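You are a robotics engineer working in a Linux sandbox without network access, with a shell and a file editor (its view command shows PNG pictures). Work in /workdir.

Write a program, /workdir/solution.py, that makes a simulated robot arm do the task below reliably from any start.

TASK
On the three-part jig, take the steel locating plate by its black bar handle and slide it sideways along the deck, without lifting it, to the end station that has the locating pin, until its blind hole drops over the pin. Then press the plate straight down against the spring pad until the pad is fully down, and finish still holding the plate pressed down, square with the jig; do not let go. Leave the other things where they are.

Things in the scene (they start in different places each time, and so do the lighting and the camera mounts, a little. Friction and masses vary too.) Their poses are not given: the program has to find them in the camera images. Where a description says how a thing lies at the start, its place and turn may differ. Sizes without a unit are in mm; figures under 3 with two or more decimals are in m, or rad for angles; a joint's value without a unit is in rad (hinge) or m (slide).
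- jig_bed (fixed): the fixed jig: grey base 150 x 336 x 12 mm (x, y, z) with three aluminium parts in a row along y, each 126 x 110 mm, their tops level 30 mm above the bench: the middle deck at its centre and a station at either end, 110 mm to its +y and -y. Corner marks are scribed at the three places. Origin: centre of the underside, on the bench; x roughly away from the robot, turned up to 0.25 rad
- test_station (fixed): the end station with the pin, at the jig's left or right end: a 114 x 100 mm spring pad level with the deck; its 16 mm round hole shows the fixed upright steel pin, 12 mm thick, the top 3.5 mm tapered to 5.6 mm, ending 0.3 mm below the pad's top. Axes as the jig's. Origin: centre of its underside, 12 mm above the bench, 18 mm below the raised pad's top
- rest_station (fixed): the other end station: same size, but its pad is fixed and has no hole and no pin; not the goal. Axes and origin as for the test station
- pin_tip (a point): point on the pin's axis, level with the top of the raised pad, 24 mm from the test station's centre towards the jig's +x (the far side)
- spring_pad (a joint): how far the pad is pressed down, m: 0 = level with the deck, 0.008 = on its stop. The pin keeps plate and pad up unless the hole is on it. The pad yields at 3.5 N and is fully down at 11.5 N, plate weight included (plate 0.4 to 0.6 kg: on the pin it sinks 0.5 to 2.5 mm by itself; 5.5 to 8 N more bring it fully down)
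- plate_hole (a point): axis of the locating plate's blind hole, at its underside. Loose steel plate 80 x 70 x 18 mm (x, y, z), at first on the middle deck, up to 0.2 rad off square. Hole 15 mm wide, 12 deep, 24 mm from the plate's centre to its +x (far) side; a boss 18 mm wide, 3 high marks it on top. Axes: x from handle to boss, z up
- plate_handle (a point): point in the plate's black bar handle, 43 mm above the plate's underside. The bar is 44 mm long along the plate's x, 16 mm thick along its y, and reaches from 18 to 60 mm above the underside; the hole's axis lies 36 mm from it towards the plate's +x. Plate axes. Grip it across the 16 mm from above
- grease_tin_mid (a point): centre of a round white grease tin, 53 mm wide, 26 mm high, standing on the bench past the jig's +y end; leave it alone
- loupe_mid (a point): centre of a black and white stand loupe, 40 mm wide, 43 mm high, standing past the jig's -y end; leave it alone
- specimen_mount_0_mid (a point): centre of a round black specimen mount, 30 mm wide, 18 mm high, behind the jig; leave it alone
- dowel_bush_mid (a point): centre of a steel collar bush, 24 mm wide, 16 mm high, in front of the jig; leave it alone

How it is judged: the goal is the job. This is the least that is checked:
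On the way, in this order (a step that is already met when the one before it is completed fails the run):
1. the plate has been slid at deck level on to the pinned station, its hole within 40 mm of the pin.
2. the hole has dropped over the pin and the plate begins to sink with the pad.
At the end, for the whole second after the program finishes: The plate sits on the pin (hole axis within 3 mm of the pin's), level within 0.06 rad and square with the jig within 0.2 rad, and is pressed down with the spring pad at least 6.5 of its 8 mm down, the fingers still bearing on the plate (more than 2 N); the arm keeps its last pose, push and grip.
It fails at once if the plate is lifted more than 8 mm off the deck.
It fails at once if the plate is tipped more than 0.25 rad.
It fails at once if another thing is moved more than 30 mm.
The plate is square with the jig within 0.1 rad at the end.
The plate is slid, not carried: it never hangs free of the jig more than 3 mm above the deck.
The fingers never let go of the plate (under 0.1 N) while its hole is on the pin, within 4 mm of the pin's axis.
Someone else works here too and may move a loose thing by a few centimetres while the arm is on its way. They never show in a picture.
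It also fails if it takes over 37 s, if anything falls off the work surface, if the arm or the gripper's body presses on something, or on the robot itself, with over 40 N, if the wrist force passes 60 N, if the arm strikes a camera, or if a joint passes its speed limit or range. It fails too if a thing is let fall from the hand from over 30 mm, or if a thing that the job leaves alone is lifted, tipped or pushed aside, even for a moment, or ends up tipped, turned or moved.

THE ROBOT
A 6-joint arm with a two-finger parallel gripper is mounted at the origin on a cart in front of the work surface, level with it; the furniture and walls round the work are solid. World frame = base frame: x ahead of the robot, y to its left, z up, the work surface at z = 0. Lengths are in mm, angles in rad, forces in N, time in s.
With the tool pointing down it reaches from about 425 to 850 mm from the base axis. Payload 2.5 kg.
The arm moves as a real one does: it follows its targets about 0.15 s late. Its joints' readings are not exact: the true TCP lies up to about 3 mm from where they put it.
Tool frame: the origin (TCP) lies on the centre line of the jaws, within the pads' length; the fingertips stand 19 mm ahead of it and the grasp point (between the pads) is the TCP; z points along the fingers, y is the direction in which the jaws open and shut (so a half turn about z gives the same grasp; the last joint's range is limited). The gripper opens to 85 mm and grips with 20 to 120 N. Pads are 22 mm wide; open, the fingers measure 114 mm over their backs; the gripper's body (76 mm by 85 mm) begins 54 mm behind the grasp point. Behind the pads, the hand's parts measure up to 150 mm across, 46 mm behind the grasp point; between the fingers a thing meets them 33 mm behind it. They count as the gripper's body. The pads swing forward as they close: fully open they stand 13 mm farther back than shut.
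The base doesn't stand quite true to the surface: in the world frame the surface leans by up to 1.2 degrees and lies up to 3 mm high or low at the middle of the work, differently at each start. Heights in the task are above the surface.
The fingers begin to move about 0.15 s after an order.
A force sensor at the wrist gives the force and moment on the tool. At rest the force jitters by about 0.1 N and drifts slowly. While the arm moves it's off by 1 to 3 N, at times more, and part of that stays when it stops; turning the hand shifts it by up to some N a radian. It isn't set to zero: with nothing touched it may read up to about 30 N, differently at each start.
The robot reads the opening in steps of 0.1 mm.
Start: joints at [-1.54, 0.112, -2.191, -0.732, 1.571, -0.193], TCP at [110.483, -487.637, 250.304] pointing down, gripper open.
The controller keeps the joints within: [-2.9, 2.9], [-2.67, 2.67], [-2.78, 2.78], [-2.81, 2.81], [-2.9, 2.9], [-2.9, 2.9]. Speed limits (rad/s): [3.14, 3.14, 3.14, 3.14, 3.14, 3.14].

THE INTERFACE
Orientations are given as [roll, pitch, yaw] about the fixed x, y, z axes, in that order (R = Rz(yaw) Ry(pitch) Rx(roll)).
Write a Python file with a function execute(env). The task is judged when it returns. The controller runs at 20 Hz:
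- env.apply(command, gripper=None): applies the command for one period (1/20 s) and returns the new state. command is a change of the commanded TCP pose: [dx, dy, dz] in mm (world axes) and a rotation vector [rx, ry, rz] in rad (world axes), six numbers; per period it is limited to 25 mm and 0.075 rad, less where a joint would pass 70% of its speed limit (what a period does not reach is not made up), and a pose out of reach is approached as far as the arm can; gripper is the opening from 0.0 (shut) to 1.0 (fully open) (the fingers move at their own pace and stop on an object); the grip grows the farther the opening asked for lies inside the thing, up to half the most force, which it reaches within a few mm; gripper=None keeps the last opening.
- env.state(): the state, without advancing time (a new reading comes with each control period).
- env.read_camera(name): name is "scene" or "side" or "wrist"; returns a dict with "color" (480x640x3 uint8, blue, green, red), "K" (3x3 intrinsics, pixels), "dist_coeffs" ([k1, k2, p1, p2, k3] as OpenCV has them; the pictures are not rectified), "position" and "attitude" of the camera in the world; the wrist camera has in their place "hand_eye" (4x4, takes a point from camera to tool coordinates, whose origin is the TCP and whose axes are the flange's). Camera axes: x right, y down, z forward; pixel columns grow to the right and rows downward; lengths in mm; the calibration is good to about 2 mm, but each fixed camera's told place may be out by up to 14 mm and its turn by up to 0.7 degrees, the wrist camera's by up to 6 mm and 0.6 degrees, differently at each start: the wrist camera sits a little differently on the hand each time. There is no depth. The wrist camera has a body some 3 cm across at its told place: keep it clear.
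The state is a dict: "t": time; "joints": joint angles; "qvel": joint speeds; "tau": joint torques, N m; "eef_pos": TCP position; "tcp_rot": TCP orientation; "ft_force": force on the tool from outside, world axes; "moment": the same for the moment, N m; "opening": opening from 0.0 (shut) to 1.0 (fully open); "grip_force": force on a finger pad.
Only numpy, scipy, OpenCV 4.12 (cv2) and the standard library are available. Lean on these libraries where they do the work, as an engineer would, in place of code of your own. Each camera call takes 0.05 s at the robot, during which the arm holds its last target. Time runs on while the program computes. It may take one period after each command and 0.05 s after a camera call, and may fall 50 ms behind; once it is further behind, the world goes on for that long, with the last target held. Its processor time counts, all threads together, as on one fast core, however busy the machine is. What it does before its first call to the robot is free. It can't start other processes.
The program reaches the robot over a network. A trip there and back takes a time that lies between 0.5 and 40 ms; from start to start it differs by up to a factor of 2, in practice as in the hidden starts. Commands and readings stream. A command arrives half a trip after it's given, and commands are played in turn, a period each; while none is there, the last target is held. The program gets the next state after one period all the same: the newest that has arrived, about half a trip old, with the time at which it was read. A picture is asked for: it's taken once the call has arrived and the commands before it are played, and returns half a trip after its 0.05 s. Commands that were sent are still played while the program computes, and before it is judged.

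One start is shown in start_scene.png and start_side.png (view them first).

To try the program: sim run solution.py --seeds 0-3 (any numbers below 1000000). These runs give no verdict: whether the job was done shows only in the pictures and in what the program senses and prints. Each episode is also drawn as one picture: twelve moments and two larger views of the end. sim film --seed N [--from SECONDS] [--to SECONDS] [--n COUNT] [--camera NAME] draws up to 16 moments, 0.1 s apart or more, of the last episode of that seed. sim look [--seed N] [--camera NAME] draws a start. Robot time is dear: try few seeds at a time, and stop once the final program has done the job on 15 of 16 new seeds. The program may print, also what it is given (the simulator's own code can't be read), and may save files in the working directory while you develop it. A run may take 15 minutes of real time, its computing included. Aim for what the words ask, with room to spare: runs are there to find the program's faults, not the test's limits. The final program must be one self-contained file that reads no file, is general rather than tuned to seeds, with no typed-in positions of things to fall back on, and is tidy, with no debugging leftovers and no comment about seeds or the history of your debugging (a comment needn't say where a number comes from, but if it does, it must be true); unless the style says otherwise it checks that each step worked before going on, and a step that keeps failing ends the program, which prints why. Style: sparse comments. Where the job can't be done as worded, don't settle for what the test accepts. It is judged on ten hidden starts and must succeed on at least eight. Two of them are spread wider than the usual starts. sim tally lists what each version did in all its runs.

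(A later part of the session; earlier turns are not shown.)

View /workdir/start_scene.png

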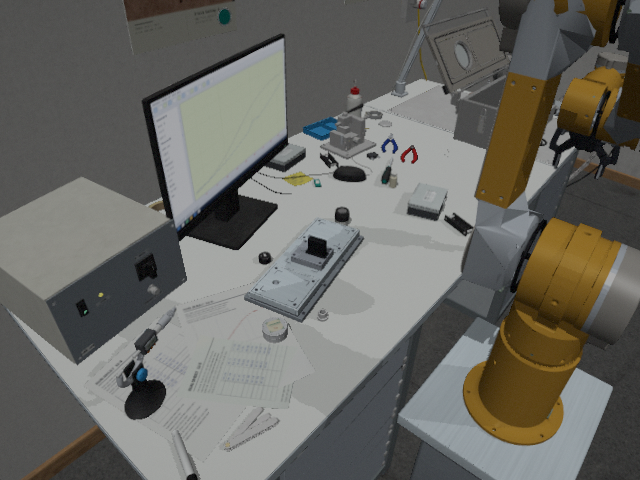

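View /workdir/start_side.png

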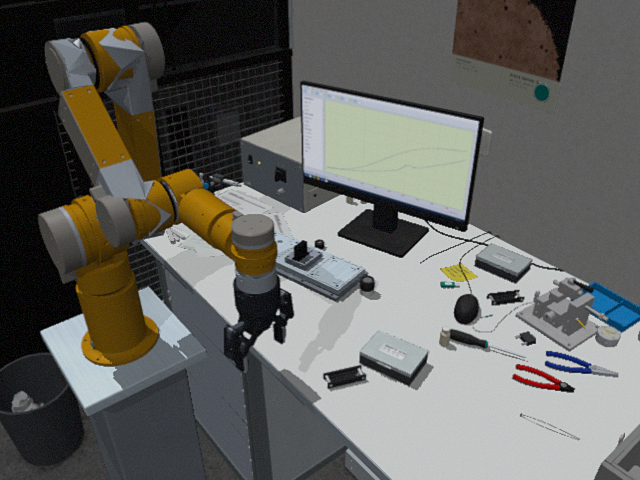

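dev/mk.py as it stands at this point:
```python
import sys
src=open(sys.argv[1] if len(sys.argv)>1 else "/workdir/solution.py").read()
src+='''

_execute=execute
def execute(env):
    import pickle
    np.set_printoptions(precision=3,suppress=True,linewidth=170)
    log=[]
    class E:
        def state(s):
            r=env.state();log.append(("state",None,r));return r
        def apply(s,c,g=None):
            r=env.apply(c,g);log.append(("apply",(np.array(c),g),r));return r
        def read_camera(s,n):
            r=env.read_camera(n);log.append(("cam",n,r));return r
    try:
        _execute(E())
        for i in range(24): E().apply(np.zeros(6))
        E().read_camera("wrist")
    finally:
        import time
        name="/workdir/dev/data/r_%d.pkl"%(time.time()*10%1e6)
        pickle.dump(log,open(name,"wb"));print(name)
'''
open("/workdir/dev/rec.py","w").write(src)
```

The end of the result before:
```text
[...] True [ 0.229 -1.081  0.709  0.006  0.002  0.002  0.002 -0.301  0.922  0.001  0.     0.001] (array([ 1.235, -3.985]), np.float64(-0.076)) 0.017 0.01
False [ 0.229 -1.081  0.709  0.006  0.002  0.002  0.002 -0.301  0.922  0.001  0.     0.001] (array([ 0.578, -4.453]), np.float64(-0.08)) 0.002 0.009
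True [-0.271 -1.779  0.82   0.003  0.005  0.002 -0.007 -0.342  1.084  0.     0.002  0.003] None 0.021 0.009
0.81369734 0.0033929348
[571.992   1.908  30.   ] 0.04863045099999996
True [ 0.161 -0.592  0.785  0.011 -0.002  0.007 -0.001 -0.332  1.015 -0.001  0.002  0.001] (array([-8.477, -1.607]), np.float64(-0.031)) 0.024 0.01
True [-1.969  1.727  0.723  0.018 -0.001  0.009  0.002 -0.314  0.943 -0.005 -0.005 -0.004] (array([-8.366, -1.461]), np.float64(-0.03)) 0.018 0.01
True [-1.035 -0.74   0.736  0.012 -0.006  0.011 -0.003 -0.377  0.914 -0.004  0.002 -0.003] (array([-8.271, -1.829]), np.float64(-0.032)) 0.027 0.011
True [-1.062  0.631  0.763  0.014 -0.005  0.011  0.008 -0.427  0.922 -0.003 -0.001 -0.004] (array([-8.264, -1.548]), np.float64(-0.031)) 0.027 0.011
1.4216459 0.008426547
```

```bash
cd /workdir; python3 dev/mk.py; sim run dev/rec.py --seeds 0
cat > dev/tr.py <<'E'
import sys,pickle,glob,os,numpy as np,cv2
np.set_printoptions(precision=2,suppress=True,linewidth=170,floatmode="fixed")
f=sys.argv[1] if sys.argv[1]!="-" else max(glob.glob("dev/data/r_*.pkl"),key=os.path.getmtime)
log=pickle.load(open(f,"rb"));t0=float(sys.argv[2]);st=int(sys.argv[3]);t1=float(sys.argv[4]) if len(sys.argv)>4 else 99
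P=np.zeros(3);ims=[];F0=None;k=0
for kind,a,r in log:
    if kind=="cam": ims.append(r["color"]);continue
    if kind=="apply":
        P+=a[0][:3]
        if t1>=r["t"]>=t0:
            if F0 is None:F0=r["ft_force"];M0=r["moment"];off=r["eef_pos"]-P
            if k%st==0 or a[1] is not None:print(f"{r['t']:.2f}",P+off,r["eef_pos"],r["ft_force"]-F0,r["moment"]-M0,f"{r['opening']*85:.1f} {r['grip_force']:.1f}")
            k+=1
while len(ims)%3: ims.append(ims[0]*0)
cv2.imwrite("dev/o.png",np.vstack([np.hstack(ims[i:i+3]) for i in range(0,len(ims),3)]))
E
python3 dev/tr.py - 11 2
```

View /workdir/dev/o.png

```text
seed 0: ran (26.15 s)
  peaks (forces smoothed over 0.04 s; joint_speed as a share of its limit): {'wrist_N': 13.14, 'joint_speed': 0.42}
  printed:
    pin 0.0067442656 0.68413097
    at grip [-12.018   8.457] 0.09064487091451408 (array([-11.927,   8.404]), np.float64(0.08938550848082609))
    10.8833 -1 [ 5.924 -0.952  3.849  0.012  0.004 -0.006 -4.374 -5.086  2.285 -0.001  0.009  0.007] [np.float64(0.45), np.float64(0.31), np.float64(0.35), np.float64(0.44), np.float64(0.24)] [12, 10, 10, 12, 9]
    grip 15.10889929742389 58.39334428310394 [-0.681 -0.145  1.84 ]
    /workdir/dev/data/r_140895.pkl
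seed 0 drawn, picture: /workdir/pics/film_5_0.png
1 run
11.03 [498.26  71.68  80.49] [498.26  71.68  80.49] [0.00 0.00 0.00] [0.00 0.00 0.00] 85.0 0.0
11.08 [498.26  71.68  80.49] [498.26  71.68  80.47] [ 0.03 -0.02 -0.14] [0.00 0.00 0.00] 85.0 0.0
11.13 [498.26  71.68  80.49] [498.24  71.69  80.45] [ 0.08 -0.09 -0.09] [ 0.00 -0.00  0.00] 85.0 0.0
11.23 [498.26  71.68  80.49] [498.25  71.68  80.45] [ 0.12  0.21 -0.11] [ 0.00 -0.01  0.00] 83.6 0.0
11.33 [498.26  71.68  80.49] [498.24  71.69  80.42] [-0.04  0.05 -0.10] [0.00 0.00 0.00] 70.6 0.0
11.43 [498.26  71.68  80.49] [498.22  71.69  80.40] [ 0.00  0.16 -0.08] [0.00 0.00 0.00] 56.4 0.0
11.53 [498.26  71.68  80.49] [498.23  71.69  80.40] [-0.07  0.02  0.08] [0.01 0.00 0.00] 41.1 0.0
11.63 [498.26  71.68  80.49] [498.25  71.69  80.43] [-0.06  0.00  0.05] [ 0.00 -0.00  0.01] 25.5 0.0
11.73 [498.26  71.68  80.49] [498.22  71.69  80.40] [ 0.12  0.07 -0.09] [ 0.01 -0.01 -0.00] 21.9 0.0
11.78 [498.26  71.68  80.49] [498.23  71.68  80.41] [ 0.17  0.04 -0.07] [ 0.01 -0.00  0.01] 21.9 0.0
11.83 [498.26  71.68  80.49] [498.23  71.69  80.41] [-0.02  0.08 -0.11] [0.01 0.00 0.00] 21.9 0.0
11.88 [498.26  71.68  80.49] [498.24  71.68  80.42] [-0.02  0.04 -0.10] [ 0.00 -0.00 -0.00] 21.3 0.0
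11.93 [498.26  71.68  80.49] [498.22  71.69  80.40] [ 0.13  0.02 -0.08] [ 0.01 -0.00  0.01] 20.4 0.0
11.98 [498.26  71.68  80.49] [498.23  71.68  80.41] [ 0.11  0.09 -0.05] [-0.00  0.00  0.00] 19.3 0.0
12.03 [498.26  71.68  80.49] [498.24  71.68  80.42] [ 0.08  0.00 -0.10] [ 0.00 -0.00  0.00] 18.3 0.0
12.08 [498.26  71.68  80.49] [498.21  71.43  80.41] [-0.11 -0.36  0.22] [-0.16  0.03  0.00] 17.3 0.7
12.13 [498.26  71.68  80.49] [498.24  71.31  80.43] [ 0.03 -0.83  0.13] [-0.25 -0.01  0.00] 16.3 1.0
12.18 [498.26  71.68  80.49] [498.35  71.56  80.56] [ 1.05  0.50 -0.07] [ 0.06 -0.08  0.03] 15.6 23.0
12.23 [498.26  71.68  80.49] [498.38  71.58  80.58] [-0.06  0.34  1.53] [0.14 0.06 0.02] 15.2 53.0
12.28 [498.26  71.68  80.49] [498.37  71.58  80.58] [-0.41 -0.25  2.19] [0.12 0.11 0.01] 15.1 58.6
12.33 [498.26  71.68  80.49] [498.38  71.57  80.59] [-0.59 -0.09  2.39] [0.14 0.16 0.02] 15.1 58.4
12.43 [498.26  71.68  80.49] [498.39  71.57  80.59] [-0.61 -0.07  1.90] [0.14 0.13 0.02] 15.1 58.4
12.53 [498.26  71.68  80.49] [498.38  71.57  80.59] [-0.51 -0.06  1.87] [0.13 0.13 0.02] 15.1 58.4
12.63 [498.26  71.68  80.49] [498.38  71.58  80.59] [-0.57 -0.11  1.95] [0.13 0.14 0.01] 15.1 58.4
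12.73 [498.26  71.68  80.49] [498.37  71.58  80.57] [-0.61 -0.13  1.79] [0.13 0.13 0.01] 15.1 58.4
12.92 [498.26  71.68  80.45] [498.37  71.57  80.57] [-0.55 -0.18  1.80] [0.13 0.13 0.02] 15.1 58.4
13.02 [498.26  71.68  80.37] [498.37  71.57  80.58] [-0.41 -0.11  1.85] [0.13 0.12 0.02] 15.1 58.4
13.12 [498.26  71.68  80.29] [498.37  71.56  80.58] [-0.48 -0.18  1.81] [0.13 0.14 0.02] 15.1 58.4
13.22 [498.26  71.68  80.21] [498.45  71.58  80.58] [-1.14 -0.16  3.10] [0.15 0.26 0.02] 15.1 58.5
13.32 [498.26  71.68  80.13] [498.52  71.59  80.58] [-1.24 -0.22  4.36] [0.16 0.34 0.01] 15.1 58.7
13.42 [498.26  71.68  80.05] [498.65  71.60  80.58] [-1.50  0.07  5.35] [0.18 0.39 0.02] 15.1 58.9
13.52 [498.26  71.68  79.97] [498.73  71.59  80.57] [-1.68  0.17  6.00] [0.18 0.43 0.02] 15.1 59.0
13.62 [498.26  71.68  79.89] [498.80  71.60  80.57] [-1.73  0.12  6.35] [0.19 0.46 0.02] 15.1 59.1
13.72 [498.26  71.68  79.81] [498.86  71.61  80.56] [-1.88  0.11  6.79] [0.19 0.50 0.01] 15.1 59.1
13.82 [498.26  71.68  79.73] [498.96  71.59  80.58] [-1.84 -0.01  7.26] [0.20 0.54 0.02] 15.1 59.2
13.92 [498.26  71.68  79.65] [499.02  71.59  80.58] [-2.05  0.04  7.68] [0.20 0.58 0.02] 15.1 59.3
14.02 [498.26  71.68  79.57] [499.07  71.58  80.55] [-2.08  0.09  8.28] [0.20 0.61 0.02] 15.1 59.3
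14.12 [498.26  71.68  79.49] [499.15  71.59  80.56] [-2.06  0.01  8.70] [0.20 0.64 0.02] 15.1 59.4
14.22 [498.26  71.68  79.41] [499.23  71.59  80.57] [-2.20  0.07  9.07] [0.21 0.68 0.02] 15.1 59.5
14.32 [498.26  71.68  79.33] [499.29  71.58  80.56] [-2.37  0.17  9.58] [0.21 0.72 0.02] 15.1 59.5
14.42 [498.26  71.68  79.25] [499.35  71.59  80.56] [-2.31  0.22 10.00] [0.22 0.75 0.02] 15.1 59.6
14.52 [498.26  71.68  79.17] [499.44  71.58  80.57] [-2.49  0.17 10.41] [0.22 0.78 0.02] 15.1 59.7
14.62 [498.26  71.68  79.09] [499.51  71.58  80.57] [-2.51  0.05 10.85] [0.22 0.82 0.02] 15.1 59.7
14.72 [498.26  71.68  79.01] [499.57  71.58  80.56] [-2.55 -0.01 11.28] [0.21 0.85 0.02] 15.1 59.8
14.82 [498.26  71.68  78.93] [499.64  71.57  80.55] [-2.70  0.12 11.69] [0.21 0.88 0.03] 15.1 59.9
14.92 [498.26  71.68  78.89] [499.71  71.58  80.55] [-2.69 -0.02 12.03] [0.22 0.92 0.02] 15.1 59.9
15.02 [498.26  71.68  78.89] [499.76  71.57  80.55] [-2.92  0.03 12.41] [0.23 0.94 0.02] 15.1 60.0
15.12 [498.26  71.68  78.89] [499.79  71.58  80.56] [-2.78  0.07 12.48] [0.22 0.95 0.02] 15.1 60.0
15.22 [498.26  71.68  78.89] [499.79  71.57  80.55] [-2.88  0.10 12.58] [0.22 0.97 0.02] 15.1 60.0
15.32 [498.26  71.68  78.89] [499.78  71.58  80.55] [-2.83  0.04 12.64] [0.23 0.96 0.02] 15.1 60.0
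15.42 [498.26  71.68  78.89] [499.79  71.57  80.56] [-3.07  0.06 12.60] [0.22 0.97 0.02] 15.1 60.0
15.52 [498.26  71.68  78.89] [499.79  71.58  80.55] [-2.96 -0.02 12.63] [0.23 0.97 0.02] 15.1 60.0
15.62 [498.26  71.68  78.89] [499.80  71.57  80.56] [-2.85  0.03 12.67] [0.22 0.97 0.03] 15.1 60.0
15.72 [498.26  71.68  78.89] [499.78  71.58  80.55] [-2.84  0.10 12.58] [0.22 0.96 0.02] 15.1 60.0
15.82 [498.26  71.68  78.89] [499.79  71.57  80.56] [-2.92  0.03 12.69] [0.22 0.96 0.03] 15.1 60.0
15.92 [498.26  71.68  78.93] [499.79  71.58  80.55] [-2.91  0.01 12.62] [0.22 0.97 0.02] 15.1 60.0
16.02 [498.26  71.68  79.01] [499.80  71.57  80.56] [-2.88  0.09 12.61] [0.22 0.97 0.02] 15.1 60.0
16.12 [498.26  71.68  79.09] [499.79  71.58  80.56] [-2.87  0.08 12.58] [0.22 0.97 0.02] 15.1 60.0
16.22 [498.26  71.68  79.17] [499.78  71.58  80.55] [-2.90  0.08 12.66] [0.22 0.97 0.03] 15.1 60.0
16.32 [498.26  71.68  79.25] [499.78  71.57  80.54] [-2.96  0.12 12.59] [0.23 0.97 0.02] 15.1 60.0
16.42 [498.26  71.68  79.33] [499.80  71.57  80.56] [-2.85 -0.05 12.63] [0.22 0.96 0.03] 15.1 60.0
16.52 [498.26  71.68  79.41] [499.79  71.58  80.55] [-2.94  0.12 12.72] [0.22 0.97 0.02] 15.1 60.0
16.62 [498.26  71.68  79.49] [499.79  71.56  80.55] [-2.88  0.04 12.70] [0.23 0.97 0.03] 15.1 60.0
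16.72 [498.26  71.68  79.57] [499.80  71.57  80.56] [-2.89  0.16 12.73] [0.23 0.97 0.03] 15.1 60.0
16.82 [498.26  71.68  79.65] [499.79  71.57  80.56] [-2.82  0.10 12.60] [0.22 0.96 0.02] 15.1 60.0
16.92 [498.26  71.68  79.73] [499.79  71.57  80.56] [-2.91  0.07 12.67] [0.22 0.97 0.03] 15.1 60.0
17.02 [498.26  71.68  79.81] [499.79  71.58  80.56] [-2.73  0.14 12.48] [0.22 0.95 0.02] 15.1 60.0
17.12 [498.26  71.68  79.89] [499.78  71.58  80.57] [-1.36  0.20  9.88] [0.22 0.65 0.02] 15.1 59.6
17.22 [498.26  71.68  79.97] [499.77  71.57  80.57] [-0.52  0.21  8.96] [0.21 0.46 0.02] 15.1 59.5
17.32 [498.26  71.68  80.05] [499.75  71.57  80.60] [0.26 0.22 7.90] [0.21 0.28 0.02] 15.1 59.3
17.42 [498.26  71.68  80.13] [499.73  71.58  80.60] [0.79 0.28 6.79] [0.20 0.12 0.01] 15.1 59.2
17.52 [498.26  71.68  80.21] [499.71  71.57  80.61] [1.38 0.39 5.97] [ 0.20 -0.04 -0.01] 15.1 59.1
17.62 [498.26  71.68  80.29] [499.66  71.58  80.60] [1.55 0.26 5.37] [ 0.19 -0.08 -0.01] 15.1 59.1
17.72 [498.26  71.68  80.37] [499.59  71.55  80.60] [1.22 0.27 5.00] [ 0.18 -0.07 -0.01] 15.1 59.0
17.82 [498.26  71.68  80.45] [499.53  71.54  80.61] [ 1.25 -0.08  4.77] [ 0.17 -0.06 -0.01] 15.1 59.0
17.92 [498.26  71.68  80.53] [499.44  71.53  80.59] [1.36 0.06 4.65] [ 0.18 -0.07 -0.01] 15.1 58.8
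18.02 [498.26  71.68  80.61] [499.20  71.55  80.58] [ 1.01 -0.11  3.88] [ 0.17 -0.10 -0.01] 15.1 58.7
18.12 [498.26  71.68  80.69] [498.98  71.55  80.58] [ 1.29 -0.07  2.88] [ 0.17 -0.14 -0.02] 15.1 58.5
18.22 [498.26  71.68  80.77] [498.67  71.58  80.59] [ 1.06 -0.35  2.62] [ 0.17 -0.18 -0.02] 15.1 58.5
18.32 [498.26  71.68  80.85] [498.41  71.62  80.59] [ 1.15 -0.24  2.20] [ 0.14 -0.22 -0.02] 15.1 58.5
18.42 [498.26  71.68  80.93] [498.22  71.64  80.58] [ 0.98 -0.13  1.69] [ 0.14 -0.23 -0.02] 15.1 58.5
18.52 [498.26  71.68  81.01] [498.09  71.65  80.58] [ 0.96 -0.14  1.10] [ 0.14 -0.26 -0.02] 15.1 58.4
18.62 [498.26  71.68  81.09] [497.99  71.67  80.59] [ 0.84 -0.01  0.55] [ 0.14 -0.25 -0.02] 15.1 58.4
18.72 [498.26  71.68  81.17] [497.88  71.66  80.59] [ 0.80  0.03 -0.22] [ 0.13 -0.25 -0.02] 15.1 58.4
18.82 [498.26  71.68  81.25] [497.82  71.68  80.61] [ 0.59  0.27 -1.02] [ 0.12 -0.24 -0.02] 15.1 58.4
18.92 [498.26  71.68  81.33] [497.74  71.67  80.62] [ 0.57  0.05 -1.92] [ 0.07 -0.22 -0.02] 15.1 58.4
19.02 [498.26  71.68  81.41] [497.68  71.68  80.66] [ 0.45 -0.09 -2.61] [ 0.07 -0.18 -0.01] 15.1 58.4
19.12 [498.26  71.68  81.49] [497.61  71.66  80.69] [ 0.34  0.04 -3.14] [ 0.06 -0.11 -0.01] 15.1 58.4
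19.22 [498.26  71.68  81.57] [497.55  71.66  80.72] [ 0.19  0.14 -3.89] [ 0.04 -0.05  0.00] 15.1 58.4
19.32 [498.26  71.68  81.65] [497.50  71.66  80.77] [ 0.11  0.02 -4.73] [ 0.01  0.01 -0.00] 15.1 58.4
19.42 [498.26  71.68  81.69] [497.54  71.71  80.91] [ 0.08  0.06 -4.88] [0.02 0.02 0.00] 15.1 58.4
19.52 [498.26  71.68  81.69] [497.66  71.70  81.14] [ 0.11  0.02 -4.72] [0.00 0.03 0.01] 15.1 58.4
19.62 [498.26  71.68  81.69] [497.69  71.72  81.22] [ 0.18  0.14 -4.77] [0.01 0.02 0.00] 15.1 58.4
19.72 [498.26  71.68  81.69] [497.71  71.71  81.26] [ 0.09  0.12 -4.69] [0.01 0.03 0.00] 15.1 58.4
19.82 [498.26  71.68  81.69] [497.72  71.69  81.28] [ 0.08  0.06 -4.73] [0.01 0.03 0.00] 15.1 58.4
19.92 [498.26  71.68  81.69] [497.76  71.71  81.29] [ 0.07  0.01 -4.86] [ 0.01  0.04 -0.01] 15.1 58.4
20.02 [498.26  71.68  81.69] [497.99  71.69  81.43] [ 0.16  0.17 -4.86] [ 0.02  0.03 -0.00] 15.1 58.4
20.12 [498.26  71.68  81.69] [498.03  71.68  81.44] [ 0.08  0.11 -4.75] [0.01 0.03 0.00] 15.1 58.4
20.22 [498.26  71.68  81.69] [498.07  71.68  81.46] [ 0.08  0.12 -4.75] [ 0.01  0.03 -0.00] 15.1 58.4
20.32 [498.26  71.68  81.69] [498.09  71.69  81.48] [ 0.16  0.11 -4.72] [0.01 0.03 0.00] 15.1 58.4
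20.42 [498.26  71.68  81.65] [498.11  71.68  81.49] [ 0.10  0.14 -4.76] [0.02 0.03 0.01] 15.1 58.4
20.52 [498.26  71.68  81.57] [498.12  71.68  81.50] [ 0.07  0.11 -4.78] [0.02 0.02 0.00] 15.1 58.4
20.62 [498.26  71.68  81.49] [498.14  71.70  81.50] [ 0.22  0.15 -4.89] [0.01 0.02 0.01] 15.1 58.4
20.72 [498.26  71.68  81.41] [498.13  71.74  81.50] [ 0.11  0.08 -4.82] [0.01 0.03 0.00] 15.1 58.4
20.82 [498.26  71.68  81.33] [498.16  71.74  81.52] [ 0.17  0.17 -4.81] [0.02 0.03 0.00] 15.1 58.4
20.92 [498.26  71.68  81.25] [498.36  71.72  81.73] [-0.05  0.10 -4.99] [0.02 0.02 0.00] 15.1 58.4
21.02 [498.26  71.68  81.17] [498.43  71.71  81.80] [-0.08  0.21 -4.89] [0.01 0.05 0.00] 15.1 58.4
21.12 [498.26  71.68  81.09] [498.54  71.72  81.83] [ 0.31  0.31 -4.84] [0.02 0.02 0.00] 15.1 58.4
21.22 [498.26  71.68  81.01] [498.32  71.74  81.39] [ 0.31  0.05 -4.74] [ 0.02  0.04 -0.00] 15.1 58.4
21.32 [498.26  71.68  80.93] [498.27  71.71  81.16] [-0.00  0.31 -4.99] [0.02 0.03 0.00] 15.1 58.4
21.42 [498.26  71.68  80.85] [498.22  71.72  80.96] [-0.05  0.29 -4.71] [0.01 0.04 0.01] 15.1 58.4
21.52 [498.26  71.68  80.77] [498.34  71.71  80.93] [ 0.05  0.14 -4.64] [0.01 0.04 0.01] 15.1 58.4
21.62 [498.26  71.68  80.69] [498.29  71.72  80.79] [ 0.06  0.30 -4.85] [0.02 0.04 0.01] 15.1 58.4
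21.72 [498.26  71.68  80.61] [498.29  71.73  80.70] [ 0.20  0.23 -4.78] [0.01 0.03 0.01] 15.1 58.4
21.82 [498.26  71.68  80.53] [498.30  71.72  80.64] [ 0.20  0.29 -4.63] [0.02 0.02 0.01] 15.1 58.4
21.92 [498.26  71.68  80.45] [498.36  71.72  80.63] [-0.03  0.24 -3.95] [0.03 0.03 0.01] 15.1 58.4
22.02 [498.26  71.68  80.37] [498.41  71.73  80.62] [-0.07  0.19 -3.50] [0.05 0.06 0.01] 15.1 58.5
22.12 [498.26  71.68  80.29] [498.46  71.74  80.60] [-0.17  0.07 -2.66] [0.07 0.10 0.02] 15.1 58.6
22.22 [498.26  71.68  80.21] [498.54  71.74  80.60] [-0.34  0.04 -1.74] [0.09 0.13 0.02] 15.1 58.8
22.32 [498.26  71.68  80.13] [498.59  71.75  80.59] [-0.53  0.17 -0.67] [0.10 0.18 0.02] 15.1 59.0
22.42 [498.26  71.68  80.05] [498.66  71.76  80.58] [-0.76  0.08  0.48] [0.12 0.24 0.02] 15.1 59.1
22.52 [498.26  71.68  80.05] [498.74  71.76  80.58] [-0.94  0.32  1.83] [0.13 0.29 0.01] 15.1 59.3
22.62 [498.26  71.68  80.05] [498.78  71.76  80.58] [-1.15  0.16  2.97] [0.13 0.35 0.02] 15.1 59.4
22.72 [498.26  71.68  80.05] [498.80  71.76  80.57] [-1.19  0.23  3.70] [0.16 0.36 0.01] 15.1 59.6
22.82 [498.26  71.68  80.05] [498.85  71.76  80.59] [-1.21  0.53  4.17] [0.19 0.40 0.01] 15.1 59.6
22.92 [498.26  71.68  80.05] [498.86  71.75  80.58] [-1.38  0.45  4.92] [0.21 0.42 0.02] 15.1 59.8
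23.02 [498.26  71.68  80.05] [498.87  71.75  80.57] [-1.49  0.45  5.37] [0.21 0.44 0.02] 15.1 59.8
23.12 [498.26  71.68  80.05] [498.87  71.75  80.57] [-1.43  0.44  5.23] [0.21 0.44 0.02] 15.1 59.8
23.22 [498.26  71.68  80.05] [498.87  71.74  80.58] [-1.50  0.51  5.21] [0.22 0.44 0.01] 15.1 59.8
23.32 [498.26  71.68  80.05] [498.87  71.75  80.56] [-1.48  0.48  5.29] [0.22 0.43 0.02] 15.1 59.8
23.42 [498.26  71.68  80.05] [498.88  71.75  80.59] [-1.55  0.48  5.25] [0.21 0.43 0.02] 15.1 59.8
23.60 [498.26  71.68  80.05] [498.88  71.74  80.58] [-1.46  0.53  5.27] [0.22 0.44 0.02] 15.1 59.8
23.70 [498.26  71.68  80.05] [498.87  71.75  80.58] [-1.44  0.42  5.36] [0.22 0.44 0.02] 15.1 59.8
23.80 [498.26  71.68  80.05] [498.87  71.75  80.58] [-1.47  0.44  5.30] [0.22 0.44 0.02] 15.1 59.8
23.90 [498.26  71.68  80.05] [498.87  71.75  80.58] [-1.46  0.50  5.29] [0.22 0.43 0.02] 15.1 59.8
24.00 [498.26  71.68  80.05] [498.88  71.75  80.58] [-1.58  0.41  5.23] [0.22 0.43 0.01] 15.1 59.8
24.10 [498.26  71.68  80.05] [498.87  71.74  80.57] [-1.49  0.39  5.26] [0.21 0.44 0.01] 15.1 59.8
24.20 [498.26  71.68  80.05] [498.88  71.75  80.58] [-1.42  0.43  5.28] [0.22 0.43 0.01] 15.1 59.8
24.30 [498.26  71.68  80.05] [498.87  71.75  80.58] [-1.44  0.38  5.27] [0.21 0.44 0.01] 15.1 59.8
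24.40 [498.26  71.68  80.05] [498.88  71.74  80.57] [-1.49  0.40  5.19] [0.21 0.44 0.02] 15.1 59.8
24.50 [498.26  71.68  80.05] [498.87  71.75  80.58] [-1.48  0.37  5.21] [0.22 0.43 0.01] 15.1 59.8
24.60 [498.26  71.68  80.05] [498.87  71.74  80.57] [-1.43  0.45  5.26] [0.21 0.43 0.03] 15.1 59.8
24.70 [498.26  71.68  80.05] [498.88  71.74  80.58] [-1.52  0.44  5.12] [0.22 0.44 0.02] 15.1 59.8
```

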